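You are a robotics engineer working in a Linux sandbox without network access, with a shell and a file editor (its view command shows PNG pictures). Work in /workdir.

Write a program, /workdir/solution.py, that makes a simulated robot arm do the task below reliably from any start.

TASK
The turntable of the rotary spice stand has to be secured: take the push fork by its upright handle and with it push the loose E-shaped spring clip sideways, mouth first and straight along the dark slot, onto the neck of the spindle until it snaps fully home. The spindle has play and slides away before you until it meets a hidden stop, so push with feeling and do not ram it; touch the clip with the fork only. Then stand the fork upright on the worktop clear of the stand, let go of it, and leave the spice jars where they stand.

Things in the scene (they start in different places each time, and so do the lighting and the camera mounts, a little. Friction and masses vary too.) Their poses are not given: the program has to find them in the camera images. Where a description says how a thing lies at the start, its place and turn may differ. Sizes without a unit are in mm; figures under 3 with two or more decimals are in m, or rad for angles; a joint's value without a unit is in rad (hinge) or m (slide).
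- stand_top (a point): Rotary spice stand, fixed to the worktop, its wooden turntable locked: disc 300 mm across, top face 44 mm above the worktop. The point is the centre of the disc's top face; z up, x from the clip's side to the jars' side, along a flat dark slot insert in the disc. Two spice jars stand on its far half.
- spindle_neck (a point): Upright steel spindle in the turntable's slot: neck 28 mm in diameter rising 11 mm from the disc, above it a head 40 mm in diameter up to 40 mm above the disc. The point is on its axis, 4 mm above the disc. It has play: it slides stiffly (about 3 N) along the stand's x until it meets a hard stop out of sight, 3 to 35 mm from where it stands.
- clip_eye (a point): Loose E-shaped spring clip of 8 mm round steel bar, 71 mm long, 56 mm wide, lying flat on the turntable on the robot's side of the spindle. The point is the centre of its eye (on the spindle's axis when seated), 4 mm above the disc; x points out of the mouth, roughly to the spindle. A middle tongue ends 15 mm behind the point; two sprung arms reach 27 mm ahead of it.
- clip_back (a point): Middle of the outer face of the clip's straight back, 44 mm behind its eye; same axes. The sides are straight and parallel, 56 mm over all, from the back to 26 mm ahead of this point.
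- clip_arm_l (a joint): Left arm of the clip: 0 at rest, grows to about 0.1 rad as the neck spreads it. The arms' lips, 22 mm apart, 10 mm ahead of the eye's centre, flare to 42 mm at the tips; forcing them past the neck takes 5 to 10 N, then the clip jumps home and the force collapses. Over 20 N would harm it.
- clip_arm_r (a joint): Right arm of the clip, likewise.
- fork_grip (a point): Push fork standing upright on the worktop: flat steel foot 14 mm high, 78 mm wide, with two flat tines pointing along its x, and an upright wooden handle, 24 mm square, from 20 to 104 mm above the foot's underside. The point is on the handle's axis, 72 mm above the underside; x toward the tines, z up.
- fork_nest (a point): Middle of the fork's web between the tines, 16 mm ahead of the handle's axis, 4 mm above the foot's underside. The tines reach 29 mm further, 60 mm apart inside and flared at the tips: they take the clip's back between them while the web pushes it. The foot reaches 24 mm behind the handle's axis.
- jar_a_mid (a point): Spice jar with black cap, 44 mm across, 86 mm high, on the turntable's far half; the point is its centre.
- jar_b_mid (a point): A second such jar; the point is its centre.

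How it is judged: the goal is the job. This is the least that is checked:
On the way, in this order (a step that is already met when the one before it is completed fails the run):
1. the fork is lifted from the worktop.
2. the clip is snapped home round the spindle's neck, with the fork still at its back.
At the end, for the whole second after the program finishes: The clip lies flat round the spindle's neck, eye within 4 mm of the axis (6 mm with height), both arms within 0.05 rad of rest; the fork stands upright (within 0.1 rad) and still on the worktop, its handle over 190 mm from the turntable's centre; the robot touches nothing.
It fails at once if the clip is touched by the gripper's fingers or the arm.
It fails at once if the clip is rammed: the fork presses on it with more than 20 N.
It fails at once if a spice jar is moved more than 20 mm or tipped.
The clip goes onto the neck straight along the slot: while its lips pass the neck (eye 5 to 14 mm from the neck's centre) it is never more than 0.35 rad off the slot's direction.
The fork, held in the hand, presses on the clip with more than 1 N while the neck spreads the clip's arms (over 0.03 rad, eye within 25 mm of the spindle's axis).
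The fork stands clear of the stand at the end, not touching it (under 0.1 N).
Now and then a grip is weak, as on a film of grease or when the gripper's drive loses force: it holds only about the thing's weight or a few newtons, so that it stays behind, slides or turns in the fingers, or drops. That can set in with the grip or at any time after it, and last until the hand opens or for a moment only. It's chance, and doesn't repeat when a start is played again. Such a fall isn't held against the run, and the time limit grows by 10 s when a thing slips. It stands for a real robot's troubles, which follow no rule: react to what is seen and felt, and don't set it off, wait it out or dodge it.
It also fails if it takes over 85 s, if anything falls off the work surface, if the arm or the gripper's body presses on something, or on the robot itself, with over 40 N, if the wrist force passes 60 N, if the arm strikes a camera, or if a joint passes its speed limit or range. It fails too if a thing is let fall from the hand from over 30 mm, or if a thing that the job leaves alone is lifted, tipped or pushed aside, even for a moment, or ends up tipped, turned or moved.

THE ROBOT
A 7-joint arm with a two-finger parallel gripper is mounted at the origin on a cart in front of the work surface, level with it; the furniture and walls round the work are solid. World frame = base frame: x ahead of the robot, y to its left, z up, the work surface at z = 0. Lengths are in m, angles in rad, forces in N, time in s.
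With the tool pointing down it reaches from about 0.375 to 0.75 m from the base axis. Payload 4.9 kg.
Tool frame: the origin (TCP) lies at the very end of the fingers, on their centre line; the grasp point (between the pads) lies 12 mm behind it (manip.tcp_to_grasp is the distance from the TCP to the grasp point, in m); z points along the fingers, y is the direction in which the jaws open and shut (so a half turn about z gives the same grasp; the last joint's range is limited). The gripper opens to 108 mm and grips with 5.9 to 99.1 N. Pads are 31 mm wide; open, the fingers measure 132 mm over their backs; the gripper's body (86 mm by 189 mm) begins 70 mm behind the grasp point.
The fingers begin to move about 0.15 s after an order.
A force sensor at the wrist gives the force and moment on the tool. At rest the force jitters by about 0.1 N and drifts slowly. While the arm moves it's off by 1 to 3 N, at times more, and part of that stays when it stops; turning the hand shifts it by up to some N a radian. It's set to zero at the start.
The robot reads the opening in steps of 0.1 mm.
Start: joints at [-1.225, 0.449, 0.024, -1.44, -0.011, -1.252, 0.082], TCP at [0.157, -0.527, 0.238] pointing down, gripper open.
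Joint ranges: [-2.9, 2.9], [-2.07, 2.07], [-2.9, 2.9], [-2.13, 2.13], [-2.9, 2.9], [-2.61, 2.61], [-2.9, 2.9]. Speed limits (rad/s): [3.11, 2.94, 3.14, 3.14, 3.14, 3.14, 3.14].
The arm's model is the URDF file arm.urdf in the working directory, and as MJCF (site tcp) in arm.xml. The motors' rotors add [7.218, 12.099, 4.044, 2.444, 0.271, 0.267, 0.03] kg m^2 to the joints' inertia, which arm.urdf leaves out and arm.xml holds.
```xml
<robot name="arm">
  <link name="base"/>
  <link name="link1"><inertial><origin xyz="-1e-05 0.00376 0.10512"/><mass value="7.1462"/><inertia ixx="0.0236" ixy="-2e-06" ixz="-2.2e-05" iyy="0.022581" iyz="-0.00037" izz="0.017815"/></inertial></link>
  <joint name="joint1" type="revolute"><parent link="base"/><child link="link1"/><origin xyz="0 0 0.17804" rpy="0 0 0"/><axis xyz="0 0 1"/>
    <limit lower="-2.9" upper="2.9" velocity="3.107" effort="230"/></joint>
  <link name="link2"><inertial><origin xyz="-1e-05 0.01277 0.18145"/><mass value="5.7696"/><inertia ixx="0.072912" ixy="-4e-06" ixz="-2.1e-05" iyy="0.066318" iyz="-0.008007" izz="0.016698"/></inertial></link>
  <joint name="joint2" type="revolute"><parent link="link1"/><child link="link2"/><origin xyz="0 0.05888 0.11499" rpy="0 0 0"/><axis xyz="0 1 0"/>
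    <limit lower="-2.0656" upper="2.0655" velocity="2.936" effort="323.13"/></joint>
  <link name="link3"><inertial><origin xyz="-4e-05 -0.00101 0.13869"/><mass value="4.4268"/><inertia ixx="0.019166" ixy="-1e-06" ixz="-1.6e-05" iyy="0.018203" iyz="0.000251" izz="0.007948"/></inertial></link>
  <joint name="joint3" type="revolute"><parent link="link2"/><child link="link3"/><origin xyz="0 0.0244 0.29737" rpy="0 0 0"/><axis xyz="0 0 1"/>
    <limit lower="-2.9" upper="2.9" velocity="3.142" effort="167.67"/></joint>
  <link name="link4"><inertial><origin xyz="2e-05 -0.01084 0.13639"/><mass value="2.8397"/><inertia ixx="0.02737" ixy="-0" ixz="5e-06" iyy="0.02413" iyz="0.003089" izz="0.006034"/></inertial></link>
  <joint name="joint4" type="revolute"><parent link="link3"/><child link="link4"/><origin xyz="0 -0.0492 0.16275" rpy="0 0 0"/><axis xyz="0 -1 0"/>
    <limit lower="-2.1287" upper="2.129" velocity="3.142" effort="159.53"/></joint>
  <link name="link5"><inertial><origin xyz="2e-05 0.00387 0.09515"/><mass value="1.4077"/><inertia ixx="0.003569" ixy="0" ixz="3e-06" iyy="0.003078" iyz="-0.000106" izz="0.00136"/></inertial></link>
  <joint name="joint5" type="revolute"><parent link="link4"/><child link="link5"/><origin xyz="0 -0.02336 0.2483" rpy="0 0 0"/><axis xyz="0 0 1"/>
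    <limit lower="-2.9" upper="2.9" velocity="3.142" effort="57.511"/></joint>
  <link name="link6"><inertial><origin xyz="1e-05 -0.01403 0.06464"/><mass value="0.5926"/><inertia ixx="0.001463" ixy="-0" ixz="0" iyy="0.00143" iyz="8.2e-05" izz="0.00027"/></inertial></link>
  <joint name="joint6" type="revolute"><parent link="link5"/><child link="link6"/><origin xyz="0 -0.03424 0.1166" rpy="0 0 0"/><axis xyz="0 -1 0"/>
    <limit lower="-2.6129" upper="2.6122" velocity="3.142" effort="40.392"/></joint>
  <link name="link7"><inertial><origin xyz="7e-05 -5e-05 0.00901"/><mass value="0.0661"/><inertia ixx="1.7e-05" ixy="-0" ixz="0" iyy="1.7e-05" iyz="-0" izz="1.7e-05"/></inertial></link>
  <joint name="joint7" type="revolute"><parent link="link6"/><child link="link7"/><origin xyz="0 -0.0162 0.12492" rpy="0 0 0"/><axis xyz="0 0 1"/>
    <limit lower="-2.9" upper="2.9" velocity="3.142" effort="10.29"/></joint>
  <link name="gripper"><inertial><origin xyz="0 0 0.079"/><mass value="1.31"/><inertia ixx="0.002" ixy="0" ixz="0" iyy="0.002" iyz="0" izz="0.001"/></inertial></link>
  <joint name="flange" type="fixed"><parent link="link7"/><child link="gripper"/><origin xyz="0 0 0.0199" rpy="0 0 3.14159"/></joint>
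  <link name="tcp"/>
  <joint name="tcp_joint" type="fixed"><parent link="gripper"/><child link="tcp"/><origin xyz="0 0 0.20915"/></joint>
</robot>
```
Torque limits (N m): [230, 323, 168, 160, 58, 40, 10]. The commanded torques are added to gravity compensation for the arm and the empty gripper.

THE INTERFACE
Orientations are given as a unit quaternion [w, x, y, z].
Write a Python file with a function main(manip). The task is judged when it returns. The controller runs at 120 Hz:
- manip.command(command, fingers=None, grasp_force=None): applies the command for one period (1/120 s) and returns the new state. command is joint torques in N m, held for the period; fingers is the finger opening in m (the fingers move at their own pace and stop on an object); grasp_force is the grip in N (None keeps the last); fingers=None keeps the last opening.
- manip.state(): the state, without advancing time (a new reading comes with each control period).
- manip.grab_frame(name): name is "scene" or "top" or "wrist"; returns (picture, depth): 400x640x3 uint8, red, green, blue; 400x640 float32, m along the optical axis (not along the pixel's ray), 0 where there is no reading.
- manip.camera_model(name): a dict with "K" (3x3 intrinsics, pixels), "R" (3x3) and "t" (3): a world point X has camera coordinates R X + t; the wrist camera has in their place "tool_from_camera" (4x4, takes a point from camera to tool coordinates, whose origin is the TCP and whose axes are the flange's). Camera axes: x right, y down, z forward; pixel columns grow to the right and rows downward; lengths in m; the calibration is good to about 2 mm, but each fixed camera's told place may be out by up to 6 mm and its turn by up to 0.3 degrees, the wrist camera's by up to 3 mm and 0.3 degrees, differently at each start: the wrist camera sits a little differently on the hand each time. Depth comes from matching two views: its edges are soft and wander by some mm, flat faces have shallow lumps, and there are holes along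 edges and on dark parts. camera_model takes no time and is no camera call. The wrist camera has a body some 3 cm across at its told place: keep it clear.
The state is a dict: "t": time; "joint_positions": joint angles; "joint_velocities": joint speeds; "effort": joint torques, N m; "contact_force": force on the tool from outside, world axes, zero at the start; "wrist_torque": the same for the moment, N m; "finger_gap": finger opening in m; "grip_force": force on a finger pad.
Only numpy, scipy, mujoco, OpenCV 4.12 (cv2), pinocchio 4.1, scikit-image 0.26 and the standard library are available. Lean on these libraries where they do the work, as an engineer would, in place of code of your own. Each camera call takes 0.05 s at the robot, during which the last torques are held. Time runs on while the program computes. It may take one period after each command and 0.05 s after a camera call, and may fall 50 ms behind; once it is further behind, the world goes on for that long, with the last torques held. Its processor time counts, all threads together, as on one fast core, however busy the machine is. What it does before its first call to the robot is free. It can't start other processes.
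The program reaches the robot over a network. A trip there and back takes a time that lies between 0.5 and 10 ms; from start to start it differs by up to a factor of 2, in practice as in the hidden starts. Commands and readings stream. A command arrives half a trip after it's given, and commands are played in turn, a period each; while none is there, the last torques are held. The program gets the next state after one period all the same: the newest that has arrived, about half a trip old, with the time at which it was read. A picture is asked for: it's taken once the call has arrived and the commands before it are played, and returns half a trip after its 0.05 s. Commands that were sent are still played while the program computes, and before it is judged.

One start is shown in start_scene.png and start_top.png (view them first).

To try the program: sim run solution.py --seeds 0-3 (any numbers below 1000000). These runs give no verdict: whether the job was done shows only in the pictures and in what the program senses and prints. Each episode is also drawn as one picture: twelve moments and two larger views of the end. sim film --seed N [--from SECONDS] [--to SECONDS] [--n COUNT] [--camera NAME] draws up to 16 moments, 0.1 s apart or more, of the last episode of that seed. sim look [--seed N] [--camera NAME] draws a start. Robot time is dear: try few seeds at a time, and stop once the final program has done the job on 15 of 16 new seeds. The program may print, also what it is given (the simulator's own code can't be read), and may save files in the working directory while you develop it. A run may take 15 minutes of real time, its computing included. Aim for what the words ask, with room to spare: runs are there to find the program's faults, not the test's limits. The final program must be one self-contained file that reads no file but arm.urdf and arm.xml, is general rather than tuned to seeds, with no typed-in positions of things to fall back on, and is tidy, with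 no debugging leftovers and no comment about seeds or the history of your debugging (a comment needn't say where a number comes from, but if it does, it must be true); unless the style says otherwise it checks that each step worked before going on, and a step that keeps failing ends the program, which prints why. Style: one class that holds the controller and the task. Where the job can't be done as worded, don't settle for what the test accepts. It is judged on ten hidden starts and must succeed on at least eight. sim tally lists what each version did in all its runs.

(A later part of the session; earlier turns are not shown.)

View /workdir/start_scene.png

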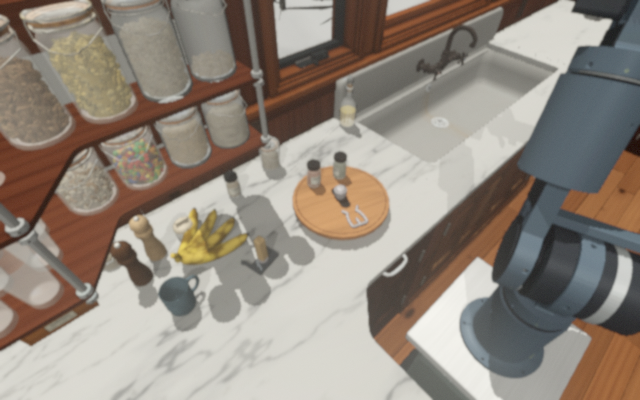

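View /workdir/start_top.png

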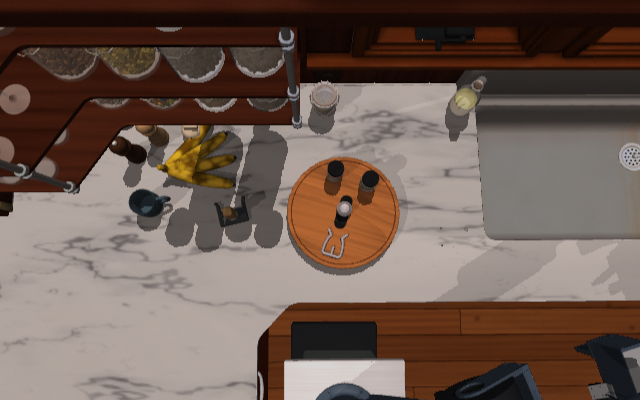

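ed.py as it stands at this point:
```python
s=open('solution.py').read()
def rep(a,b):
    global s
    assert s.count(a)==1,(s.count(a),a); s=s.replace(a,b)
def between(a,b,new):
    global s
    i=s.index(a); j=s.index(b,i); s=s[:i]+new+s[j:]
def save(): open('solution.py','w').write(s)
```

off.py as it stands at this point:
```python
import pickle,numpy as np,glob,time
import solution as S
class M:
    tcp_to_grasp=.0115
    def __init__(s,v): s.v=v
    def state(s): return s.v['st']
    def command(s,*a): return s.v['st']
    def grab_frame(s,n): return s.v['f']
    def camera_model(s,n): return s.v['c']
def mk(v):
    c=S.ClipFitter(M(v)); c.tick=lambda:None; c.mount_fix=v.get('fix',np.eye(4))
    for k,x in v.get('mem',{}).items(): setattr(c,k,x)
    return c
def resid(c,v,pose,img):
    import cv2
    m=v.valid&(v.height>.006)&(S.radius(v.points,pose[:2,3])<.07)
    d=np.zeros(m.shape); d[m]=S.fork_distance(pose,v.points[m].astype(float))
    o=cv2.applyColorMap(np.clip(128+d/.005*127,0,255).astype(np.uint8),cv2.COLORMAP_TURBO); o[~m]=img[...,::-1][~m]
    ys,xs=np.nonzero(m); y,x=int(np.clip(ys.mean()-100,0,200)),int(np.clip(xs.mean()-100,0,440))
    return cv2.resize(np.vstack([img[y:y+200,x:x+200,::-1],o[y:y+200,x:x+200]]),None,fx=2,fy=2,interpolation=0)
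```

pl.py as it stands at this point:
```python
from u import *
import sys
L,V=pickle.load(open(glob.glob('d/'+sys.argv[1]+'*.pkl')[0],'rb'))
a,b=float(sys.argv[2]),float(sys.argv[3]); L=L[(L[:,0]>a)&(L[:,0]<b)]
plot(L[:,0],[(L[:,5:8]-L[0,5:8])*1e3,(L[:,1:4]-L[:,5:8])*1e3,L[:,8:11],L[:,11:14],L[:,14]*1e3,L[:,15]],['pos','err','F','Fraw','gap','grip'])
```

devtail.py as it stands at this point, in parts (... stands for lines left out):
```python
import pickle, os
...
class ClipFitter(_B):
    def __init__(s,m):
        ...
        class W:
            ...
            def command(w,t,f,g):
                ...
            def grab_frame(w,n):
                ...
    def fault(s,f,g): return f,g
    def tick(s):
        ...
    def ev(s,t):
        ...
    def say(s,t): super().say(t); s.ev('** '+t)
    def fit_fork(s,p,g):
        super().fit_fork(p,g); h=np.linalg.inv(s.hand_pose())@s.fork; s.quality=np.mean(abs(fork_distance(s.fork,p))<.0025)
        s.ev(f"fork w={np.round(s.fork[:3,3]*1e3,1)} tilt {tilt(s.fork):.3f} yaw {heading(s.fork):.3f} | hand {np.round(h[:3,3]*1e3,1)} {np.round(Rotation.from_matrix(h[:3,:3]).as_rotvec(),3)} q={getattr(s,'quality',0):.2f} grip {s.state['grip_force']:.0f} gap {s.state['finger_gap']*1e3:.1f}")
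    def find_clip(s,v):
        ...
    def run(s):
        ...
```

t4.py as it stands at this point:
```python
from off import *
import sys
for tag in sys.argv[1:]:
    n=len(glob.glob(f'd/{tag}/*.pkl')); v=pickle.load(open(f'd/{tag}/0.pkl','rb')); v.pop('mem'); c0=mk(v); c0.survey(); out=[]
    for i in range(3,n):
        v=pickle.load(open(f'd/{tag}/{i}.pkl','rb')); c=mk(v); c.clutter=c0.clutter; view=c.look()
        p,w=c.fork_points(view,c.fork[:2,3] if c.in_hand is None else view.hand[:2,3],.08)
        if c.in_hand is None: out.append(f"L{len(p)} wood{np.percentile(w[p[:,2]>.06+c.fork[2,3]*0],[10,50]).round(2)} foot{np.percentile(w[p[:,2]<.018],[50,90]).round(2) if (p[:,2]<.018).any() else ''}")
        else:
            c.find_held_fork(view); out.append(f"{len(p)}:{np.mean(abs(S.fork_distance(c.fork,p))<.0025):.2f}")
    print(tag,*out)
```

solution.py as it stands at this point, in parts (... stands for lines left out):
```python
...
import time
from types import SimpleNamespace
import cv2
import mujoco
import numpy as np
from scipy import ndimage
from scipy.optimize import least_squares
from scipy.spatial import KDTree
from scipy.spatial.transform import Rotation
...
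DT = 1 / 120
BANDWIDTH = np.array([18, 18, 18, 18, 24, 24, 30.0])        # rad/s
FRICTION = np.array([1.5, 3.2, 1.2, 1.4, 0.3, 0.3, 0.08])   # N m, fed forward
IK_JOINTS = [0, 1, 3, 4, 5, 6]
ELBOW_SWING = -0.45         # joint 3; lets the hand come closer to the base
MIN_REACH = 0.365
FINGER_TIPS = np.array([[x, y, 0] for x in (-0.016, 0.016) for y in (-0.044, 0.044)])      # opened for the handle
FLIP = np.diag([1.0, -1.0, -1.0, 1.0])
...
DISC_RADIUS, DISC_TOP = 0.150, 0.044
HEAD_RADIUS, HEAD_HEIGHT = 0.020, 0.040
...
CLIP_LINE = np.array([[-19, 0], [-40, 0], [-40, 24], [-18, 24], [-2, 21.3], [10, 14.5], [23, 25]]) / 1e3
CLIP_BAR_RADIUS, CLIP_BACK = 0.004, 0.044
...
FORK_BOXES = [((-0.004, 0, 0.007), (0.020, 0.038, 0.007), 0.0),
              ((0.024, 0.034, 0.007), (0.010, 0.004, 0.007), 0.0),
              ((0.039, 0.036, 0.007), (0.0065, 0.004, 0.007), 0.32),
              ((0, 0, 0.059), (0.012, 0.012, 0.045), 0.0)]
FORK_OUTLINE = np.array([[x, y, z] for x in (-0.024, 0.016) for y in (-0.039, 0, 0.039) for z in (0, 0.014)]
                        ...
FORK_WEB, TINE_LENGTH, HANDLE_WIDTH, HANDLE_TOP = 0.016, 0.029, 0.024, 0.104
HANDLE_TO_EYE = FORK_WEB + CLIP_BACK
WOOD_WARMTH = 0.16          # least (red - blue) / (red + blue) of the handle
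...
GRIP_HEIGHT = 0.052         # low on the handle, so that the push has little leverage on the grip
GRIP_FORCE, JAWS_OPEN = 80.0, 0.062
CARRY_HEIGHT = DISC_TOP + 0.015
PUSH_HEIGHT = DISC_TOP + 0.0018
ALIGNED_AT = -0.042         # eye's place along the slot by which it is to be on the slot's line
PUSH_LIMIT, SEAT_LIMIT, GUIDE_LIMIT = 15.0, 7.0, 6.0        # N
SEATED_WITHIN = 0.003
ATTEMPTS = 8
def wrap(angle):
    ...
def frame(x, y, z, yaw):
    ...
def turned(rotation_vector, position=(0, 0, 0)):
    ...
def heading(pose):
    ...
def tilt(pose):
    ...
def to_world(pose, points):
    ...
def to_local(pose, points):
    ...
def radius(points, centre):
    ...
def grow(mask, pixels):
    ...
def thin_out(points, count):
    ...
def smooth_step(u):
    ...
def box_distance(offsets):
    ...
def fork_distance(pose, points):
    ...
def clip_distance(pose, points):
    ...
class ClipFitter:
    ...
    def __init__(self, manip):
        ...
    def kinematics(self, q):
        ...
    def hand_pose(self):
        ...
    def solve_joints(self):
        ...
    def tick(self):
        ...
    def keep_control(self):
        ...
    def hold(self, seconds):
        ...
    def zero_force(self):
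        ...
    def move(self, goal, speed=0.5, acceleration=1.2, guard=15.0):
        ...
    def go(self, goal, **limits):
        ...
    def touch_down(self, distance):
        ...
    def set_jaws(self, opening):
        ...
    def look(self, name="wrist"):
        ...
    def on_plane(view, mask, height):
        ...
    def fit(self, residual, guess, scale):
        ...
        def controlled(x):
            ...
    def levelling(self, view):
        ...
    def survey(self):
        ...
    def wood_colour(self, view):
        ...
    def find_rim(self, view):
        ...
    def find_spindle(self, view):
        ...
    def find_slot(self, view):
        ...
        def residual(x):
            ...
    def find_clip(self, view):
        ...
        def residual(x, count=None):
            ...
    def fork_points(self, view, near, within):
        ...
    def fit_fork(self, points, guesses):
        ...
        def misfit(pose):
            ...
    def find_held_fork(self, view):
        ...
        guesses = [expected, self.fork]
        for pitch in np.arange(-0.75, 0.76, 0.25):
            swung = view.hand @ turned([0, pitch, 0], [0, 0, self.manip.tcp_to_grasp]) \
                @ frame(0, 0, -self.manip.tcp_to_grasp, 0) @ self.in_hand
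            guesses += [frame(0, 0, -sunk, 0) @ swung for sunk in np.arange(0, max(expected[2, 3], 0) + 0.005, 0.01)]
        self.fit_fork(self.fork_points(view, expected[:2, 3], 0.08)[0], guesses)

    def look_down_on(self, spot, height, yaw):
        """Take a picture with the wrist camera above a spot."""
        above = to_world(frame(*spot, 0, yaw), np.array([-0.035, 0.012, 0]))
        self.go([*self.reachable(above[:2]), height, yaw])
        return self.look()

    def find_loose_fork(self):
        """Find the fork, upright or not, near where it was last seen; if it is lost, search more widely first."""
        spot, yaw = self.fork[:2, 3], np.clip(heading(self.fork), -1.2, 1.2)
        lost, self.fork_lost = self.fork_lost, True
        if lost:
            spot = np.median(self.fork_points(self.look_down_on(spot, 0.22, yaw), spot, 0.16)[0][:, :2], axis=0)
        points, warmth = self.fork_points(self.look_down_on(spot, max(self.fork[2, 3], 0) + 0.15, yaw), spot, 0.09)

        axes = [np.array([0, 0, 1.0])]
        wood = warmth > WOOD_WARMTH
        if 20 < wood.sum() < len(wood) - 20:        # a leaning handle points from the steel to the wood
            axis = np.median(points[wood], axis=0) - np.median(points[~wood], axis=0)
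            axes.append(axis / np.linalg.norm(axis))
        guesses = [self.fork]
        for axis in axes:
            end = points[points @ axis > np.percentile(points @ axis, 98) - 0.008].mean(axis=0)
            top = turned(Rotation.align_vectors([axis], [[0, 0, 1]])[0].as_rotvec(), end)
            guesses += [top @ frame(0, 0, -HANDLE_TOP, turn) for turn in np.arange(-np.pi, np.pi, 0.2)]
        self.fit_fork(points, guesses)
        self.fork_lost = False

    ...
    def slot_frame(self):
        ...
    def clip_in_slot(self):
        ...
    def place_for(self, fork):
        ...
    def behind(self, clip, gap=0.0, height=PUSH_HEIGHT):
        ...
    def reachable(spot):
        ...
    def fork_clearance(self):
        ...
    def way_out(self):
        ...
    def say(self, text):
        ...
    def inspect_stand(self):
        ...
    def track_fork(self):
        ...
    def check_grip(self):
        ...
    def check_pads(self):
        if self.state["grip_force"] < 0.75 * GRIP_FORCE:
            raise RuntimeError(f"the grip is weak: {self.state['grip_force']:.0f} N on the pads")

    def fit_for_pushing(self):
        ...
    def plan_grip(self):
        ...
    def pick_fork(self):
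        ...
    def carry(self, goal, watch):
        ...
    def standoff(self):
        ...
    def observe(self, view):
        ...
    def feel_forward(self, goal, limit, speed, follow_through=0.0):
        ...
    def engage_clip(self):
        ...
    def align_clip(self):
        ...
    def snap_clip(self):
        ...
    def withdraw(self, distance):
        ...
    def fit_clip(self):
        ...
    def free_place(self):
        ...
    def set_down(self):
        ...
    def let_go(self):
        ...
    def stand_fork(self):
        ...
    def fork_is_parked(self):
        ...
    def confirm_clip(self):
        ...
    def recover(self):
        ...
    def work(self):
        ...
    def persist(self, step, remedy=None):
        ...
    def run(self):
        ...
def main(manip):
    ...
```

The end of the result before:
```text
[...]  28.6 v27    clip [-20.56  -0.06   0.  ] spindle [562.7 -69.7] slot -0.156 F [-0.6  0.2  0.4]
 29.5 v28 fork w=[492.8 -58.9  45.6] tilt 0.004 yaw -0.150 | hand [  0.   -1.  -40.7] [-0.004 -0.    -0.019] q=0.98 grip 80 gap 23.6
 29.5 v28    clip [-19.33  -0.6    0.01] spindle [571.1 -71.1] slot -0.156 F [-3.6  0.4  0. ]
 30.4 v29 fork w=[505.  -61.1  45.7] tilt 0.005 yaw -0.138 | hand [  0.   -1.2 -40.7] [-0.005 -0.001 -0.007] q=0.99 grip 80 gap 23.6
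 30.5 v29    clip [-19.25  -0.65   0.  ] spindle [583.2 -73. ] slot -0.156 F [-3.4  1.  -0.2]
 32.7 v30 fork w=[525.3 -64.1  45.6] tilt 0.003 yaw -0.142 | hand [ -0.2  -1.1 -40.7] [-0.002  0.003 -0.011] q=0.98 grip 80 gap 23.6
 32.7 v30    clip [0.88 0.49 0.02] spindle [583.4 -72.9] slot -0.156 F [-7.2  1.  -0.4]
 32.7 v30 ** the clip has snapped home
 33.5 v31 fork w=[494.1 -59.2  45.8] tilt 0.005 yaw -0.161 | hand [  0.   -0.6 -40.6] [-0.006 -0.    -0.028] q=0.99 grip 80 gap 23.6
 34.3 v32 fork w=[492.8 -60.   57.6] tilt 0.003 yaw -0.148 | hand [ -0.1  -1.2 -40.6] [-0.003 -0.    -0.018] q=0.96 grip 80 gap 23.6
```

```bash
cd /workdir; python - <<'E'
from ed import *
between('    def fit_fork','    def look_down_on','''    def fit_fork(self, view, points, guesses):
        """Fit the fork's shape to depth points in six degrees of freedom, from the likeliest guesses."""
        sight = view.eye - points
        in_front = points + 0.015 * sight / np.linalg.norm(sight, axis=1, keepdims=True)

        def misfit(pose, count=None):
            """Distance from the surface; a point that the fork itself would hide counts as far off."""
            self.keep_control()
            hidden = fork_distance(pose, in_front[:count]) < -0.002
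            return np.minimum(abs(fork_distance(pose, points[:count])) + hidden, 0.008)

        best_share, best = 0.0, None
        for guess in sorted(guesses, key=lambda pose: misfit(pose, 250).mean())[:6]:
            x = np.zeros(6)
            for scale in (0.004, 0.001):
                x = self.fit(lambda x: fork_distance(guess @ turned(x[3:], x[:3]), points), x, scale)
            pose = guess @ turned(x[3:], x[:3])
            share = np.mean(misfit(pose) < 0.0025)
            if share > best_share:
                best_share, best = share, pose
            if share > 0.88:
                break
        if best_share < 0.7:
            raise RuntimeError("the fork's outline is unclear")
        self.fork = best

    def find_held_fork(self, view):
        """Find the fork where the hand should have it, or left behind, sunk or swung from there."""
        expected = view.hand @ self.in_hand
        pads = frame(0, 0, self.manip.tcp_to_grasp, 0)
        guesses = [expected, self.fork] + [expected @ frame(-behind, 0, -0.001, 0) for behind in (0.007, 0.014, 0.021)]
        for pitch in np.arange(-0.75, 0.76, 0.25):
            swung = view.hand @ pads @ turned([0, pitch, 0]) @ np.linalg.inv(pads) @ self.in_hand
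            guesses += [frame(0, 0, -sunk, 0) @ swung for sunk in np.arange(0, max(expected[2, 3], 0) + 0.005, 0.01)]
        self.fit_fork(view, self.fork_points(view, expected[:2, 3], 0.08)[0], guesses)

''')
rep('''        points, warmth = self.fork_points(self.look_down_on(spot, max(self.fork[2, 3], 0) + 0.15, yaw), spot, 0.09)
''','''        view = self.look_down_on(spot, max(self.fork[2, 3], 0) + 0.15, yaw)
        points, warmth = self.fork_points(view, spot, 0.09)
''')
rep("self.fit_fork(points, guesses)","self.fit_fork(view, points, guesses)")
rep("0.75 * GRIP_FORCE","0.9 * GRIP_FORCE")
save()
E
sed -i 's/def fit_fork(s,p,g)/def fit_fork(s,v,p,g)/; s/super().fit_fork(p,g)/super().fit_fork(v,p,g)/' devtail.py
cat > t4.py <<'E'
from off import *
import sys
np.set_printoptions(suppress=True,precision=1)
for tag in sys.argv[1:]:
    n=len(glob.glob(f'd/{tag}/*.pkl')); v=pickle.load(open(f'd/{tag}/0.pkl','rb')); v.pop('mem'); c0=mk(v); c0.survey(); out=[]
    for i in range(3,n):
        v=pickle.load(open(f'd/{tag}/{i}.pkl','rb')); c=mk(v); c.clutter=c0.clutter; view=c.look(); t=time.time()
        try:
          if c.in_hand is None: c.go=lambda *a:0; c.find_loose_fork(); out.append(f"L{i}{c.fork[:3,3]*1e3}{S.tilt(c.fork):.2f}/{time.time()-t:.2f}")
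          else:
            c.find_held_fork(view); h=np.linalg.inv(view.hand)@c.fork; out.append(f"{i}:{h[0,3]*1e3:.0f},{h[2,3]*1e3:.0f}/{time.time()-t:.2f}")
        except RuntimeError as e: out.append(f'{i}:X')
    print(tag,*out)
E
python t4.py 569_-70_67269 609_-135_11074 592_-49_7994
python - <<'E'
import glob,pickle,numpy as np
for f in glob.glob('d/*_*_*.pkl'):
    try: L=pickle.load(open(f,'rb'))[0]
    except Exception: continue
    m=(abs(L[:,3]-.0865)<.012)&(L[:,14]<.03)
    if m.sum()>500:
        F=L[m,11:13]; F=F-np.median(F,axis=0); print(f,np.hypot(*F.T).max().round(1), L[m,0][np.hypot(*F.T).argmax()].round(1))
E
python pl.py 653_-131 28 36
```

View /workdir/p.png

```bash
cd /workdir; cat solution.py; awk 'length>125' solution.py
```

```text
569_-70_67269 L3[580.2 207.2  -0.2]0.00/0.06 4:0,-41/0.03 5:-0,-41/0.04 6:-0,-41/0.04 7:-0,-41/0.04 8:-0,-41/0.04 9:-0,-41/0.04 10:-0,-40/0.04 11:-0,-41/0.04 12:-0,-40/0.04 13:0,-41/0.04 14:-0,-41/0.04 15:-0,-41/0.04 16:-0,-41/0.04 17:-0,-41/0.05 18:-0,-41/0.04 19:-12,-43/0.21 20:-12,-43/0.17 21:-12,-43/0.19 L22[481.5 -57.6  43.8]0.00/0.05 23:-0,-41/0.04 24:-0,-41/0.04 25:-0,-41/0.04 26:0,-41/0.04 27:-0,-40/0.04 28:0,-41/0.04 29:0,-41/0.04 30:-0,-41/0.04 31:0,-41/0.04 32:-0,-41/0.04 33:-0,-41/0.04 34:-0,-41/0.04 35:-0,-41/0.04 36:0,-41/0.03 37:-0,-41/0.04 38:-0,-41/0.03 L39[412.  101.6  -0.2]0.00/0.05 40:X
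609_-135_11074 L3[430.2 315.9  -0.5]0.00/0.06 4:0,-41/0.03 5:0,-41/0.03 6:-0,-41/0.04 7:8,-100/0.23 8:8,-100/0.15 9:8,-100/0.15 L10[441.1 242.5  -0.5]0.00/0.05 11:-0,-41/0.03 12:-0,-41/0.03 13:-0,-41/0.03 L14[440.9 242.8  -0.4]0.01/0.05 15:0,-41/0.04 16:0,-41/0.04 17:0,-41/0.04 18:0,-41/0.04 19:0,-41/0.05 20:0,-41/0.04 21:0,-41/0.04 22:0,-41/0.04 23:0,-41/0.04 24:0,-41/0.04 25:0,-41/0.05 26:0,-41/0.04 27:0,-41/0.04 28:-0,-41/0.04 29:0,-41/0.04 30:-0,-41/0.04 31:0,-41/0.04 32:-0,-41/0.04 33:0,-41/0.04 34:0,-41/0.04 35:-0,-41/0.04
592_-49_7994 L3[418.4 216.7  -0.2]0.01/0.07 4:-0,-41/0.04 5:0,-41/0.03 6:0,-41/0.04 7:-0,-41/0.04 8:-0,-41/0.05 9:0,-41/0.05 10:0,-41/0.04 11:0,-41/0.04 12:2,-38/0.24 13:X 14:X L15[375.3 -17.7  25.6]1.74/0.25 L16[375.4 -17.8  25.7]1.74/0.05 L17[375.1 -18.5  25.7]1.74/0.05 L18[375.2 -18.5  25.5]1.74/0.05 L19[375.2 -17.7  25.6]1.74/0.05 L20[375.2 -18.1  25.5]1.74/0.05
d/653_-131_75282.pkl 10.0 33.7
d/609_-135_11074.pkl 9.6 34.8
d/630_-116_60335.pkl 9.1 25.4
d/557_-22_8902.pkl 9.0 22.3
d/537_-107_15251.pkl 9.2 22.0
d/539_107_38256.pkl 8.9 25.8
d/569_-70_67269.pkl 8.7 32.3
Traceback (most recent call last):
  File "/workdir/pl.py", line 5, in <module>
    plot(L[:,0],[(L[:,5:8]-L[0,5:8])*1e3,(L[:,1:4]-L[:,5:8])*1e3,L[:,8:11],L[:,11:14],L[:,14]*1e3,L[:,15]],['pos','err','F','Fraw','gap','grip'])
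    ~~~~^^^^^^^^^^^^^^^^^^^^^^^^^^^^^^^^^^^^^^^^^^^^^^^^^^^^^^^^^^^^^^^^^^^^^^^^^^^^^^^^^^^^^^^^^^^^^^^^^^^^^^^^^^^^^^^^^^^^^^^^^^^^^^^^^^^^^^^^^
  File "/workdir/u.py", line 16, in plot
    cv2.line(im,(0,int(f(0))),(W,int(f(0))),(170,170,170))
    ~~~~~~~~^^^^^^^^^^^^^^^^^^^^^^^^^^^^^^^^^^^^^^^^^^^^^^
cv2.error: OpenCV(4.12.0) :-1: error: (-5:Bad argument) in function 'line'
> Overload resolution failed:
>  - Can't parse 'pt1'. Sequence item with index 1 has a wrong type
>  - Can't parse 'pt1'. Sequence item with index 1 has a wrong type
```

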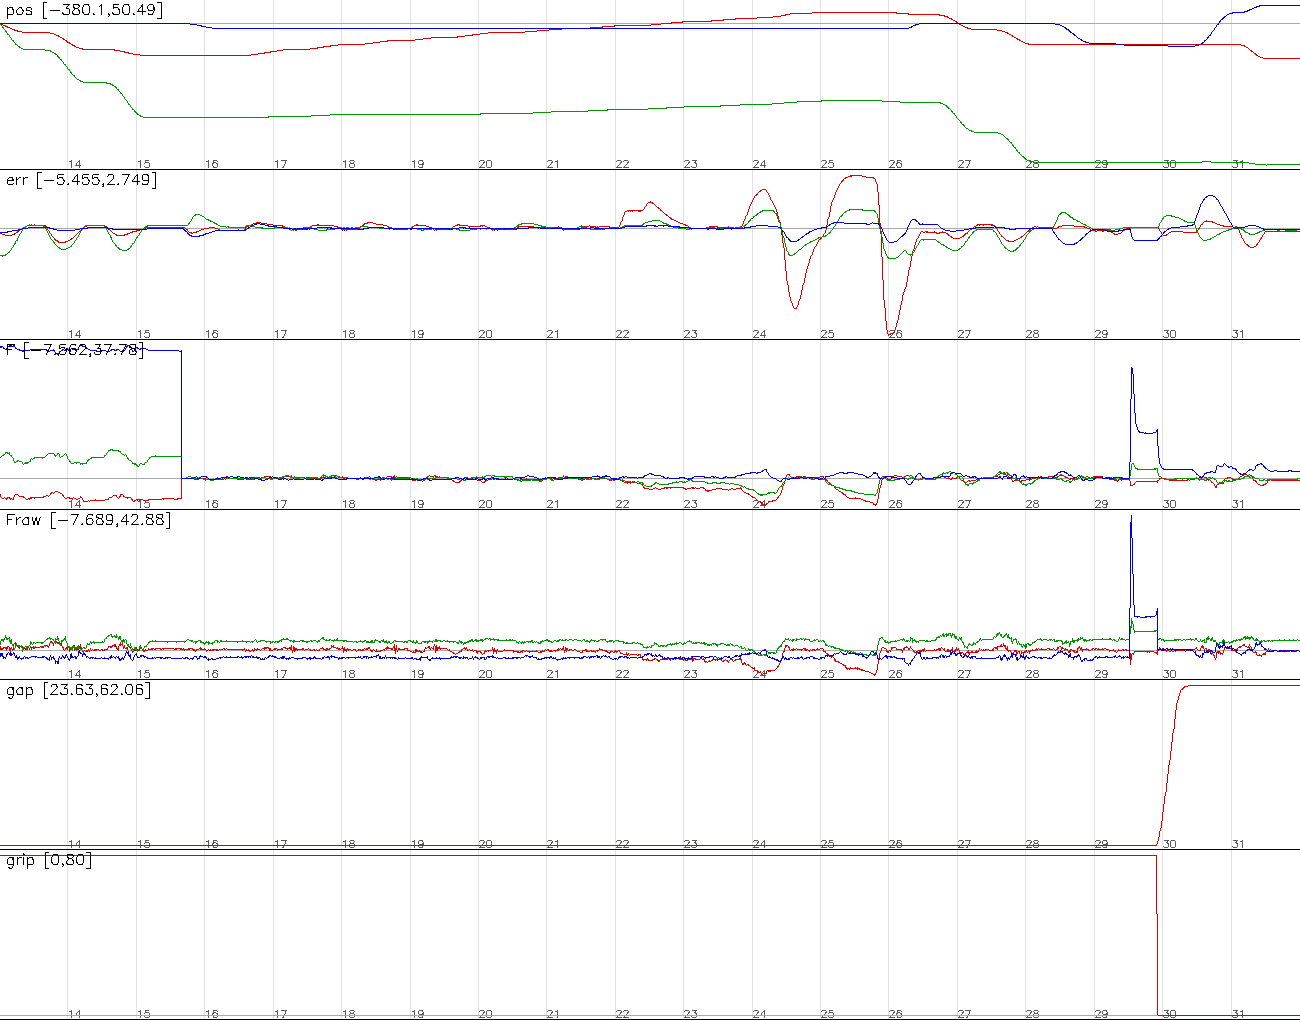

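```text
"""Secure the spice stand: push the spring clip onto the spindle with the push fork.

The top camera finds the stand, the fork and free worktop. The wrist camera then measures
slot, spindle, clip and fork, and keeps checking how the fork sits in the hand. The hand
always points straight down, so its pose is a "place": the array (x, y, z, yaw).
"""
import time
from types import SimpleNamespace

import cv2
import mujoco
import numpy as np
from scipy import ndimage
from scipy.optimize import least_squares
from scipy.spatial import KDTree
from scipy.spatial.transform import Rotation

# Robot
DT = 1 / 120
BANDWIDTH = np.array([18, 18, 18, 18, 24, 24, 30.0])        # rad/s
FRICTION = np.array([1.5, 3.2, 1.2, 1.4, 0.3, 0.3, 0.08])   # N m, fed forward
IK_JOINTS = [0, 1, 3, 4, 5, 6]
ELBOW_SWING = -0.45         # joint 3; lets the hand come closer to the base
MIN_REACH = 0.365
FINGER_TIPS = np.array([[x, y, 0] for x in (-0.016, 0.016) for y in (-0.044, 0.044)])      # opened for the handle
FLIP = np.diag([1.0, -1.0, -1.0, 1.0])

# Stand
DISC_RADIUS, DISC_TOP = 0.150, 0.044
HEAD_RADIUS, HEAD_HEIGHT = 0.020, 0.040

# Clip: centre line of its left half from tongue to tip, seen from the eye
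CLIP_LINE = np.array([[-19, 0], [-40, 0], [-40, 24], [-18, 24], [-2, 21.3], [10, 14.5], [23, 25]]) / 1e3
CLIP_BAR_RADIUS, CLIP_BACK = 0.004, 0.044

# Fork: boxes (centre, half size, yaw) of its left half, seen from under the handle
FORK_BOXES = [((-0.004, 0, 0.007), (0.020, 0.038, 0.007), 0.0),
              ((0.024, 0.034, 0.007), (0.010, 0.004, 0.007), 0.0),
              ((0.039, 0.036, 0.007), (0.0065, 0.004, 0.007), 0.32),
              ((0, 0, 0.059), (0.012, 0.012, 0.045), 0.0)]
FORK_OUTLINE = np.array([[x, y, z] for x in (-0.024, 0.016) for y in (-0.039, 0, 0.039) for z in (0, 0.014)]
                        + [[0.045, y, z] for y in (-0.042, 0.042) for z in (0, 0.014)]
                        + [[x, y, 0.104] for x in (-0.012, 0.012) for y in (-0.012, 0.012)])
FORK_WEB, TINE_LENGTH, HANDLE_WIDTH, HANDLE_TOP = 0.016, 0.029, 0.024, 0.104
HANDLE_TO_EYE = FORK_WEB + CLIP_BACK
WOOD_WARMTH = 0.16          # least (red - blue) / (red + blue) of the handle

# Handling
GRIP_HEIGHT = 0.052         # low on the handle, so that the push has little leverage on the grip
GRIP_FORCE, JAWS_OPEN = 80.0, 0.062
CARRY_HEIGHT = DISC_TOP + 0.015
PUSH_HEIGHT = DISC_TOP + 0.0018
ALIGNED_AT = -0.042         # eye's place along the slot by which it is to be on the slot's line
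PUSH_LIMIT, SEAT_LIMIT, GUIDE_LIMIT = 15.0, 7.0, 6.0        # N
SEATED_WITHIN = 0.003
ATTEMPTS = 8


def wrap(angle):
    return (angle + np.pi) % (2 * np.pi) - np.pi


def frame(x, y, z, yaw):
    """Upright 4x4 pose."""
    c, s = np.cos(yaw), np.sin(yaw)
    return np.array([[c, -s, 0, x], [s, c, 0, y], [0, 0, 1, z], [0, 0, 0, 1.0]])


def turned(rotation_vector, position=(0, 0, 0)):
    """General 4x4 pose."""
    pose = np.eye(4)
    pose[:3, :3], pose[:3, 3] = Rotation.from_rotvec(rotation_vector).as_matrix(), position
    return pose


def heading(pose):
    return np.arctan2(pose[1, 0] - pose[0, 1], pose[0, 0] + pose[1, 1])


def tilt(pose):
    return np.arccos(np.clip(pose[2, 2], -1, 1))


def to_world(pose, points):
    return points @ pose[:3, :3].T + pose[:3, 3]


def to_local(pose, points):
    return (points - pose[:3, 3]) @ pose[:3, :3]


def radius(points, centre):
    return np.hypot(points[..., 0] - centre[0], points[..., 1] - centre[1])


def grow(mask, pixels):
    return cv2.dilate(mask.astype(np.uint8), np.ones((2 * pixels + 1,) * 2, np.uint8)) > 0


def thin_out(points, count):
    return points[np.random.default_rng(0).permutation(len(points))[:count]].astype(float)


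def smooth_step(u):
    return u ** 3 * (10 - 15 * u + 6 * u * u)


def box_distance(offsets):
    """Signed distance to a convex shape, given how far a point lies beyond each of its faces."""
    return np.linalg.norm(np.maximum(offsets, 0), axis=1) + np.minimum(offsets.max(axis=1), 0)


def fork_distance(pose, points):
    """Signed distance of points from the surface of a fork at this pose."""
    local = to_local(pose, points)
    local[:, 1] = np.abs(local[:, 1])
    return np.min([box_distance(np.abs(to_local(frame(*centre, yaw), local)) - half)
                   for centre, half, yaw in FORK_BOXES], axis=0)


def clip_distance(pose, points):
    """Level distance of points from the centre line of a clip at this pose."""
    local = to_local(pose, points)[:, :2]
    local[:, 1] = np.abs(local[:, 1])
    along = np.diff(CLIP_LINE, axis=0)
    offset = local[:, None] - CLIP_LINE[:-1]
    share = np.clip((offset * along).sum(axis=2) / (along ** 2).sum(axis=1), 0, 1)
    return np.linalg.norm(offset - share[..., None] * along, axis=2).min(axis=1)


class ClipFitter:
    """Arm controller, perception and task. A step that fails raises RuntimeError."""

    def __init__(self, manip):
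        cv2.setNumThreads(1)
        self.model = mujoco.MjModel.from_xml_path("arm.xml")
        self.model.opt.gravity[:] = 0       # the robot compensates gravity itself
        self.data = mujoco.MjData(self.model)
        self.manip = manip
        self.state = manip.state()
        self.q_ref = np.array(self.state["joint_positions"])
        self.v_ref = np.zeros(7)
        self.integral = np.zeros(7)
        self.last_tick = time.process_time()
        start = self.hand_pose()
        self.place = np.r_[start[:3, 3], heading(start)]
        self.elbow = self.q_ref[2]
        self.lean = Rotation.from_matrix((start @ np.linalg.inv(frame(*self.place)))[:3, :3]).as_rotvec()
        self.jaws = JAWS_OPEN
        self.force = np.zeros(3)
        self.force_zero = np.zeros(3)
        self.mount_fix = np.eye(4)          # correction of the wrist camera's told mount
        self.centre = None                  # of the disc (x, y)
        self.slot_yaw = None
        self.spindle = None                 # (x, y)
        self.clip = None                    # pose of the eye
        self.fork = None                    # pose last seen
        self.fork_lost = False              # whether it may be far from there
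        self.in_hand = None                 # fork's pose in the hand frame while it is held
        self.free_spots = None              # (x, y) where the fork may be stood
        self.clutter = None                 # tree of the (x, y) covered by the jars and other things
        self.clip_home = False

    # ------------------------------------------------------------------ control

    def kinematics(self, q):
        """Hand frame (the tool frame turned z up) and the tool's Jacobian."""
        self.data.qpos[:] = q
        mujoco.mj_kinematics(self.model, self.data)
        mujoco.mj_comPos(self.model, self.data)
        jacobian = np.zeros((6, 7))
        mujoco.mj_jacSite(self.model, self.data, jacobian[:3], jacobian[3:], 0)
        tool = np.eye(4)
        tool[:3, :3] = self.data.site_xmat[0].reshape(3, 3)
        tool[:3, 3] = self.data.site_xpos[0]
        return tool @ FLIP, jacobian

    def hand_pose(self):
        return self.kinematics(self.state["joint_positions"])[0]

    def solve_joints(self):
        """Joint angles for the ordered place, starting from the last ones."""
        turn = Rotation.from_rotvec(self.lean).as_matrix() @ frame(*self.place)[:3, :3]
        q = self.q_ref.copy()
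        q[2] = self.elbow
        for _ in range(2):
            pose, jacobian = self.kinematics(q)
            error = np.r_[self.place[:3] - pose[:3, 3], Rotation.from_matrix(turn @ pose[:3, :3].T).as_rotvec()]
            q[IK_JOINTS] += np.linalg.solve(jacobian[:, IK_JOINTS], error)
        return q

    def tick(self):
        """One period of computed-torque control toward the ordered place."""
        q_ref = self.solve_joints()
        out_of_reach = np.any(np.abs(q_ref) > self.model.jnt_range[:, 1] - 0.015)
        if out_of_reach:
            q_ref = self.q_ref
        v_ref = (q_ref - self.q_ref) / DT
        a_ref = np.clip((v_ref - self.v_ref) / DT, -8, 8)
        self.q_ref, self.v_ref = q_ref, v_ref

        q, v = self.state["joint_positions"], self.state["joint_velocities"]
        error = q_ref - 1.5 * DT * v_ref - q        # the reading lags the order
        self.integral = np.clip(self.integral + 4 * DT * error, -0.02, 0.02)
        self.data.qpos[:], self.data.qvel[:] = q, v_ref
        self.data.qacc[:] = (a_ref + BANDWIDTH ** 2 * (error + self.integral)
                             + 1.7 * BANDWIDTH * (v_ref - DT * a_ref - v))
        mujoco.mj_inverse(self.model, self.data)
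        torque = self.data.qfrc_inverse + FRICTION * np.tanh(v_ref / 0.01)
        self.state = self.manip.command(torque, self.jaws, GRIP_FORCE)
        self.force += 0.3 * (self.state["contact_force"] - self.force_zero - self.force)
        self.last_tick = time.process_time()
        if out_of_reach:
            pose = self.kinematics(q_ref)[0]
            self.place = np.r_[pose[:3, 3], heading(pose)]
            raise RuntimeError("the place is out of the arm's reach")

    def keep_control(self):
        """Called during long computations, so that the arm stays under control."""
        if time.process_time() - self.last_tick > 0.8 * DT:
            self.tick()

    def hold(self, seconds):
        for _ in range(round(seconds / DT)):
            self.tick()

    def zero_force(self):
        readings = []
        for _ in range(12):
            self.tick()
            readings.append(self.state["contact_force"])
        self.force_zero = np.mean(readings, axis=0)
        self.force = np.zeros(3)

    def move(self, goal, speed=0.5, acceleration=1.2, guard=15.0):
        """Smooth straight move. Brakes and returns False if the force changes by more than guard."""
        start, elbow, lean, force = self.place.copy(), self.elbow, self.lean.copy(), self.force.copy()
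        step = np.asarray(goal, float) - start
        size = max(np.linalg.norm(step[:3]), 0.25 * abs(step[3]))
        duration = max(0.2, 1.875 * size / speed, np.sqrt(5.8 * size / acceleration))
        phase, pace, blocked = 0.0, 1.0, False
        while phase < 1 and pace > 0:
            phase = min(1.0, phase + pace * DT / duration)
            u = smooth_step(phase)
            self.place = start + u * step
            self.elbow, self.lean = elbow + u * (ELBOW_SWING - elbow), (1 - u) * lean
            self.tick()
            blocked = blocked or np.linalg.norm(self.force - force) > guard
            if blocked:
                pace -= DT / 0.06
        return not blocked

    def go(self, goal, **limits):
        """Move through what should be free space; on meeting something, back off and fail."""
        start = self.place.copy()
        if not self.move(goal, **limits):
            back = start - self.place
            self.move(self.place + back * min(1, 0.01 / max(np.linalg.norm(back[:3]), 1e-6)), guard=np.inf)
            raise RuntimeError("the hand met something on its way")

    def touch_down(self, distance):
        """Creep down by at most this distance, until something is felt underneath."""
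        self.zero_force()
        floor = self.place[2] - distance
        while self.place[2] > floor and self.force[2] < 3:
            self.place[2] -= 0.004 * DT
            self.tick()

    def set_jaws(self, opening):
        """Order an opening and wait until the fingers have stopped."""
        self.jaws = opening
        self.hold(0.25)
        for _ in range(25):
            gap = self.state["finger_gap"]
            self.hold(0.06)
            if abs(self.state["finger_gap"] - gap) < 0.0003:
                break

    # --------------------------------------------------------------- perception

    def look(self, name="wrist"):
        """Take a picture; returns its colours, world points and rays, and which pixels count."""
        self.hold(0.1)
        picture, depth = self.manip.grab_frame(name)
        model = self.manip.camera_model(name)
        self.tick()
        hand = self.hand_pose()
        if name == "wrist":
            camera = hand @ self.mount_fix @ FLIP @ model["tool_from_camera"]
        else:
            camera = np.eye(4)
            camera[:3, :3], camera[:3, 3] = model["R"].T, -model["R"].T @ model["t"]
        rows, columns = np.indices(depth.shape, np.float32)
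        rays = cv2.transform(cv2.merge([columns, rows, np.ones_like(rows)]),
                             camera[:3, :3] @ np.linalg.inv(model["K"]))
        points = rays * depth[..., None] + camera[:3, 3].astype(np.float32)
        self.keep_control()
        valid = depth > 0
        if name == "wrist":
            x, y, z = cv2.split(cv2.transform(points, np.linalg.inv(hand)[:3]))
            inner = max(self.state["finger_gap"] / 2 - 0.005, HANDLE_WIDTH / 2 + 0.002)
            fingers = (abs(x) < 0.022) & (abs(y) > inner) & (abs(y) < 0.08) & (z > -0.004)
            valid &= ~grow(valid & (fingers | (z > 0.072)), 4)
        red, _, blue = cv2.split(picture.astype(np.float32))
        self.keep_control()
        return SimpleNamespace(red=red, warmth=(red - blue) / (red + blue + 1), points=points, rays=rays,
                               height=points[..., 2], valid=valid, eye=camera[:3, 3], hand=hand)

    @staticmethod
    def on_plane(view, mask, height):
        """Where the rays of the masked pixels cross a level plane; sharper than the depth."""
        rays = view.rays[mask]
        return view.eye + rays * ((height - view.eye[2]) / rays[:, 2:])

    def fit(self, residual, guess, scale):
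        """Robust least squares over lengths and angles, with the arm kept under control."""
        def controlled(x):
            self.keep_control()
            return residual(x) / scale
        return least_squares(controlled, guess, loss="cauchy", x_scale="jac", ftol=1e-4, max_nfev=30).x

    def levelling(self, view):
        """The small motion that brings the worktop and disc, as seen, to their true heights."""
        points = thin_out(view.points[::4, ::4][view.valid[::4, ::4]], 3000)
        points = points[(points[:, 2] > -0.02) & (points[:, 2] < DISC_TOP + 0.008)]
        excess = points[:, 2] - DISC_TOP * (points[:, 2] > DISC_TOP / 2)
        middle = points.mean(axis=0)
        design = np.c_[points[:, :2] - middle[:2], np.ones(len(points))]
        slope_x, slope_y, lift = self.fit(lambda x: design @ x - excess, [0, 0, np.median(excess)], 0.002)
        return turned([-slope_y, slope_x, 0], middle - [0, 0, lift]) @ frame(*-middle, 0)

    def survey(self):
        """From the top camera: the disc's centre, free worktop, and where the fork may stand."""
        view = self.look("top")
        points = to_world(self.levelling(view), view.points[view.valid])
        cell, corner, shape = 0.005, np.array([0.2, -0.8]), (160, 320)
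        index = np.floor((points[:, :2] - corner) / cell).astype(int)
        inside = np.all((index >= 0) & (index < shape), axis=1) & (points[:, 2] < 0.6)     # not what hangs overhead
        top = np.full(shape, -1.0, np.float32)
< truncated lines 340-585 >
...lf, text):
        print(f"[{self.state['t']:5.1f} s] {text}")

    def inspect_stand(self):
        """With the camera above the disc: level the camera, then measure spindle, slot and clip."""
        yaw = 0.0 if self.slot_yaw is None else self.slot_yaw
        above = to_world(frame(*self.centre, 0, yaw), np.array([-0.095, 0.023, 0.2]))
        self.go([*above, yaw])
        view = self.look()
        self.mount_fix = np.linalg.inv(view.hand) @ self.levelling(view) @ view.hand @ self.mount_fix
        view = self.look()
        self.find_rim(view)
        if not self.find_spindle(view):
            raise RuntimeError("the spindle is not to be seen")
        self.find_slot(view)
        self.find_clip(view)

    def track_fork(self):
        """Look at the fork and take it as it now sits in the hand, slipped or not; returns the picture."""
        view = self.look()
        if abs(self.state["finger_gap"] - HANDLE_WIDTH) > 0.01:
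            raise RuntimeError("the fork's handle is not between the pads")
        self.find_held_fork(view)
        self.in_hand = np.linalg.inv(view.hand) @ self.fork
        return view

    def check_grip(self):
        """Look at the fork in the hand; returns the picture, or fails if the grip does not hold."""
        gripped = self.in_hand
        view = self.track_fork()
        slip = np.linalg.inv(gripped) @ self.in_hand
        shift, swing = np.linalg.norm(slip[:3, 3]), tilt(slip)
        if shift > 0.003 or swing > 0.045 or slip[2, 3] < -0.0015:
            raise RuntimeError(f"the fork has slipped by {shift * 1e3:.0f} mm and {swing:.2f} rad")
        self.in_hand = gripped
        self.check_pads()
        return view

    def check_pads(self):
        if self.state["grip_force"] < 0.9 * GRIP_FORCE:
            raise RuntimeError(f"the grip is weak: {self.state['grip_force']:.0f} N on the pads")

    def fit_for_pushing(self):
        return tilt(self.in_hand) < 0.03 and abs(heading(self.in_hand)) < 0.1

    def plan_grip(self):
        """The hand's place for gripping the handle: across the tines' direction wherever that can be done."""
        if tilt(self.fork) > 1.1:
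            raise RuntimeError("the fork lies on its side")
        x_axis, y_axis = self.fork[:3, 0], self.fork[:3, 1]
        jaws = y_axis if abs(y_axis[2]) < abs(x_axis[2]) + 0.1 else x_axis
        yaw = np.arctan2(-jaws[0], jaws[1])
        if abs(yaw) > 1.9:
            yaw = wrap(yaw + np.pi)
        for along in np.arange(GRIP_HEIGHT, HANDLE_TOP - 0.01, 0.004):
            grip = to_world(self.fork, np.array([0, 0, along])) - [0, 0, self.manip.tcp_to_grasp]
            fingers = to_world(frame(*grip, yaw), FINGER_TIPS)
            if grip[2] > DISC_TOP + 0.012 or radius(fingers, self.centre).min() > DISC_RADIUS + 0.005:
                return np.r_[grip, yaw]
        raise RuntimeError("the fingers have no room round the handle")

    def pick_fork(self):
        """Grip the handle and raise the fork just off its support."""
        self.find_loose_fork()
        grip = self.plan_grip()
        self.go([*grip[:2], to_world(self.fork, FORK_OUTLINE)[:, 2].max() + 0.012, grip[3]])
        self.go(grip, speed=0.15, guard=8)
        self.set_jaws(0.0)
        self.in_hand = np.linalg.inv(self.hand_pose()) @ self.fork
        self.track_fork()
        self.check_pads()
        self.go(self.place + [0, 0, 0.002, 0])

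    def carry(self, goal, watch):
        """Lift the fork above the clip and take it to a place in short legs; returns the last picture of it."""
        shift = self.way_out()
        if shift.any():
            self.go(self.place + [*shift, 0, 0], speed=0.05, guard=8)
            watch()
        height = CARRY_HEIGHT - to_world(self.in_hand, FORK_OUTLINE)[:, 2].min()
        for rise, speed in ((0.012, 0.04), (np.inf, 0.15)):
            if self.place[2] < height - 0.002:
                self.go([*self.place[:2], min(height, self.place[2] + rise), self.place[3]], speed=speed, guard=8)
                watch()
        start, goal = self.place.copy(), np.r_[goal[:2], height, goal[3]]
        legs = max(1, int(np.ceil(radius(goal, start) / 0.08)))
        for leg in range(1, legs + 1):
            place = start + (goal - start) * leg / legs
            if leg < legs:                          # keep away from the spindle and the jars
                place[:2] = self.centre + (place[:2] - self.centre) * max(1, 0.135 / radius(place, self.centre))
                place[:2] = self.reachable(place[:2])
            self.go(place, speed=0.2, guard=8)
            view = watch()
        return view

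    def standoff(self):
        """Gap from web to clip at which the tines clear the clip, or as much of it as reach allows."""
        gap = TINE_LENGTH + 0.002
        while gap > 0.008 and np.hypot(*self.behind(self.clip, gap)[:2]) < MIN_REACH:
            gap -= 0.002
        return gap

    def observe(self, view):
        """Update spindle and clip from a picture; returns whether the clip is seen to be home."""
        seen = self.find_spindle(view)
        self.find_clip(view)
        return seen and np.hypot(*self.clip_in_slot()[:2]) < SEATED_WITHIN

    def feel_forward(self, goal, limit, speed, follow_through=0.0):
        """Advance to a place, slowing as the force nears the limit; returns whether it got there.

        While the neck resists firmly the stroke goes on by up to follow_through. When the
        force collapses, the fork follows the clip home, and then presses only lightly.
        """
        start = self.place.copy()
        step = goal - start
        length = max(np.linalg.norm(step[:3]), 0.04 * abs(step[3]), 1e-6)
        ahead = np.array([np.cos(goal[3]), np.sin(goal[3]), 0])
        done, end, pace, peak, stalled, snapped = 0.0, length, 0.0, 0.0, 0.0, False
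        while done < end and stalled < 0.3:
            push = -self.force @ ahead
            if np.linalg.norm(self.force + push * ahead) > 9:
                raise RuntimeError("the fork is caught on something")
            peak = max(peak, push)
            if follow_through and not snapped:
                if peak > 5 and push < 0.4 * peak:
                    snapped, limit, end = True, SEAT_LIMIT, done + follow_through
                elif push > 4.5:
                    end = min(max(end, done + 0.002), length + follow_through)
            wanted = min(speed * np.clip(1.5 * (1 - push / limit), -1, 1), 0.002 + np.sqrt(0.3 * (end - done)))
            pace += np.clip(wanted - pace, -0.6 * DT, 0.2 * DT)
            done += pace * DT
            stalled = stalled + DT if push > 0.9 * limit else 0.0
            self.place = start + step * min(done, length) / length
            self.place[:3] += ahead * max(done - length, 0)
            self.tick()
        if stalled:                                 # ease off, or the position loop builds up more force
            lag = (self.place[:3] - self.hand_pose()[:3, 3]) @ ahead
            self.move(self.place - np.r_[ahead * (max(lag, 0) + 0.001), 0], guard=np.inf)
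        return not stalled

    def engage_clip(self):
        """Lower the fork behind the clip and slide the tines round its back."""
        self.observe(self.carry(self.behind(self.clip, self.standoff()), self.check_grip))
        gap = self.standoff()
        if radius(self.behind(self.clip, gap), self.place) > 0.003:
            self.go(self.behind(self.clip, gap, CARRY_HEIGHT), speed=0.2, guard=8)
        self.go(self.behind(self.clip, gap), speed=0.045 if gap > TINE_LENGTH else 0.015, guard=4)
        self.observe(self.check_grip())
        self.zero_force()
        if not self.feel_forward(self.behind(self.clip, 0.002), GUIDE_LIMIT, 0.035):
            raise RuntimeError("the tines do not pass round the clip")
        self.observe(self.check_grip())

    def align_clip(self):
        """Steer the clip onto the slot's line before its mouth reaches the neck."""
        start = self.clip_in_slot()
        if start[0] > -0.022:                       # the neck is between the lips already
            return
        goal = np.array([min(max(ALIGNED_AT, start[0] + 0.008), -0.022), 0, 0])
        legs = int(np.ceil(np.linalg.norm((goal - start)[:2]) / 0.016))
        for x, y, yaw in np.linspace(start, goal, legs + 1)[1:]:
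            if not self.feel_forward(self.behind(self.slot_frame() @ frame(x, y, 0, yaw)), GUIDE_LIMIT, 0.025):
                raise RuntimeError("the clip does not slide freely")
            self.observe(self.check_grip())
        if goal[0] < -0.03:                         # still clear of the neck, and the hand has turned
            self.zero_force()

    def snap_clip(self):
        """Push along the slot in short strokes until the clip is felt and seen to be home."""
        refusals = 0
        for _ in range(12):
            x, y, yaw = self.clip_in_slot()
            home = np.hypot(x, y) < SEATED_WITHIN
            if not home and (abs(y) > 0.007 or abs(yaw) > 0.25):
                raise RuntimeError("the clip is off the slot's line")
            fork = to_local(self.slot_frame(), (frame(*self.place) @ self.in_hand)[:3, 3])
            goal = self.slot_frame() @ frame(fork[0] + HANDLE_TO_EYE + 0.012, 0, 0, 0)
            free = self.feel_forward(self.behind(goal), SEAT_LIMIT if home else PUSH_LIMIT, 0.018, follow_through=0.018)
            if self.observe(self.check_grip()) and not free:
                return
            refusals += not free
            if refusals == 3:
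                raise RuntimeError("the clip does not go on at the highest safe force")
        raise RuntimeError("the clip has not snapped home")

    def withdraw(self, distance):
        """Draw the fork straight back along its tines."""
        back = to_world(frame(*self.place), np.array([-distance, 0, 0]))
        self.go([*self.reachable(back[:2]), *self.place[2:]], speed=0.1, guard=PUSH_LIMIT + 4)

    def fit_clip(self):
        if self.fork[2, 3] > DISC_TOP / 2:          # gripped anew on the disc, perhaps against the clip
            self.withdraw(0.004)
        self.engage_clip()
        self.align_clip()
        self.snap_clip()
        self.clip_home = True
        self.say("the clip has snapped home")
        self.withdraw(TINE_LENGTH + 0.003)
        self.check_grip()

    def free_place(self):
        """The hand's place for the fork on the nearest free worktop, turned to be gripped from behind."""
        spot = self.free_spots[radius(self.free_spots, self.fork[:2, 3]).argmin()]
        turn = heading(self.in_hand)
        yaw = self.place[3] if abs(wrap(self.place[3] + turn)) < 1.2 else np.clip(-turn, -1.8, 1.8)
        return self.place_for(frame(*spot, 0, yaw + turn))

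    def set_down(self):
        """Lower the fork until it is seen to rest on what is under it, let go, and raise the hand."""
        for _ in range(4):
            for margin, speed in ((0.012, 0.15), (0.002, 0.03)):
                if self.fork_clearance() > margin + 0.002:
                    self.move(self.place - [0, 0, self.fork_clearance() - margin, 0], speed=speed, guard=6)
                    self.track_fork()
            self.touch_down(np.clip(self.fork_clearance(), 0, 0.006) + 0.001)
            self.track_fork()
            if self.fork_clearance() < 0.0015:
                return self.let_go()
        raise RuntimeError("the fork does not come to rest")

    def let_go(self):
        self.set_jaws(JAWS_OPEN)
        self.in_hand = None
        self.go([*self.place[:2], max(self.place[2], self.fork[2, 3] + HANDLE_TOP + 0.025), self.place[3]], speed=0.3)

    def stand_fork(self):
        self.carry(self.free_place(), self.check_grip)
        self.set_down()

    def fork_is_parked(self):
        self.find_loose_fork()
        room = radius(to_world(self.fork, FORK_OUTLINE), self.centre).min() - DISC_RADIUS
        return (tilt(self.fork) < 0.06 and abs(self.fork[2, 3]) < 0.004 and room > 0.008
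                and radius(self.fork[:2, 3], self.centre) > 0.205)

    def confirm_clip(self):
        """A last look at the clip, with the empty hand well above the stand."""
        self.go([*self.place[:2], 0.17, self.place[3]])
        self.clip_home = self.observe(self.look_down_on(self.spindle - 0.03 * self.slot_frame()[:2, 0], 0.17, self.slot_yaw))
        if not self.clip_home:
            raise RuntimeError("the clip has not stayed home")

    def recover(self):
        """After a failed step: stand the fork where it has support, so that it can be gripped anew."""
        if self.in_hand is None:
            return self.go([*self.place[:2], max(self.place[2], 0.17), self.place[3]], speed=0.3)
        self.hold(0.2)
        if abs(self.state["finger_gap"] - HANDLE_WIDTH) > 0.01:
            self.fork_lost = True
            return self.let_go()
        self.track_fork()
        resting, from_centre = self.fork_clearance() < 0.004, radius(self.fork[:2, 3], self.centre)
        on_worktop = to_world(self.fork, FORK_OUTLINE)[:, 2].min() < 0.004
        if resting and not on_worktop:
            self.withdraw(0.004)
        supported = resting and (from_centre < DISC_RADIUS - 0.018 or on_worktop and tilt(self.fork) < 0.2)
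        if not supported and radius(self.free_place(), self.place) > 0.015:
            self.carry(self.free_place(), self.track_fork)
        self.set_down()

    def work(self):
        """The job, taken up from wherever it stands."""
        if not (self.clip_home and self.fork_is_parked()):
            self.pick_fork()
            if not self.clip_home:
                if not self.fit_for_pushing():
                    self.stand_fork()
                    raise RuntimeError("the fork sat askew in the hand and had to be stood up first")
                self.fit_clip()
            self.stand_fork()
            if not self.fork_is_parked():
                raise RuntimeError("the fork does not stand upright and clear of the stand")
        self.confirm_clip()

    def persist(self, step, remedy=None):
        """Repeat a step until it works, with the remedy in between; the last failure is passed on."""
        for attempt in range(1, ATTEMPTS + 1):
            try:
                if remedy and attempt > 1:
                    remedy()
                return step()
            except RuntimeError as failure:
                if attempt == ATTEMPTS:
                    raise
                self.say(f"trying again: {failure}")

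    def run(self):
        try:
            self.persist(self.survey)
            self.persist(self.inspect_stand)
            self.persist(self.work, self.recover)
            self.say(f"done: the clip's eye is {np.hypot(*self.clip_in_slot()[:2]) * 1e3:.1f} mm from the spindle's axis, "
                     f"the fork stands {radius(self.fork[:2, 3], self.centre) * 1e3:.0f} mm from the stand's centre")
        except RuntimeError as failure:
            self.say(f"giving up: {failure}")
        self.hold(0.3)


def main(manip):
    ClipFitter(manip).run()
```

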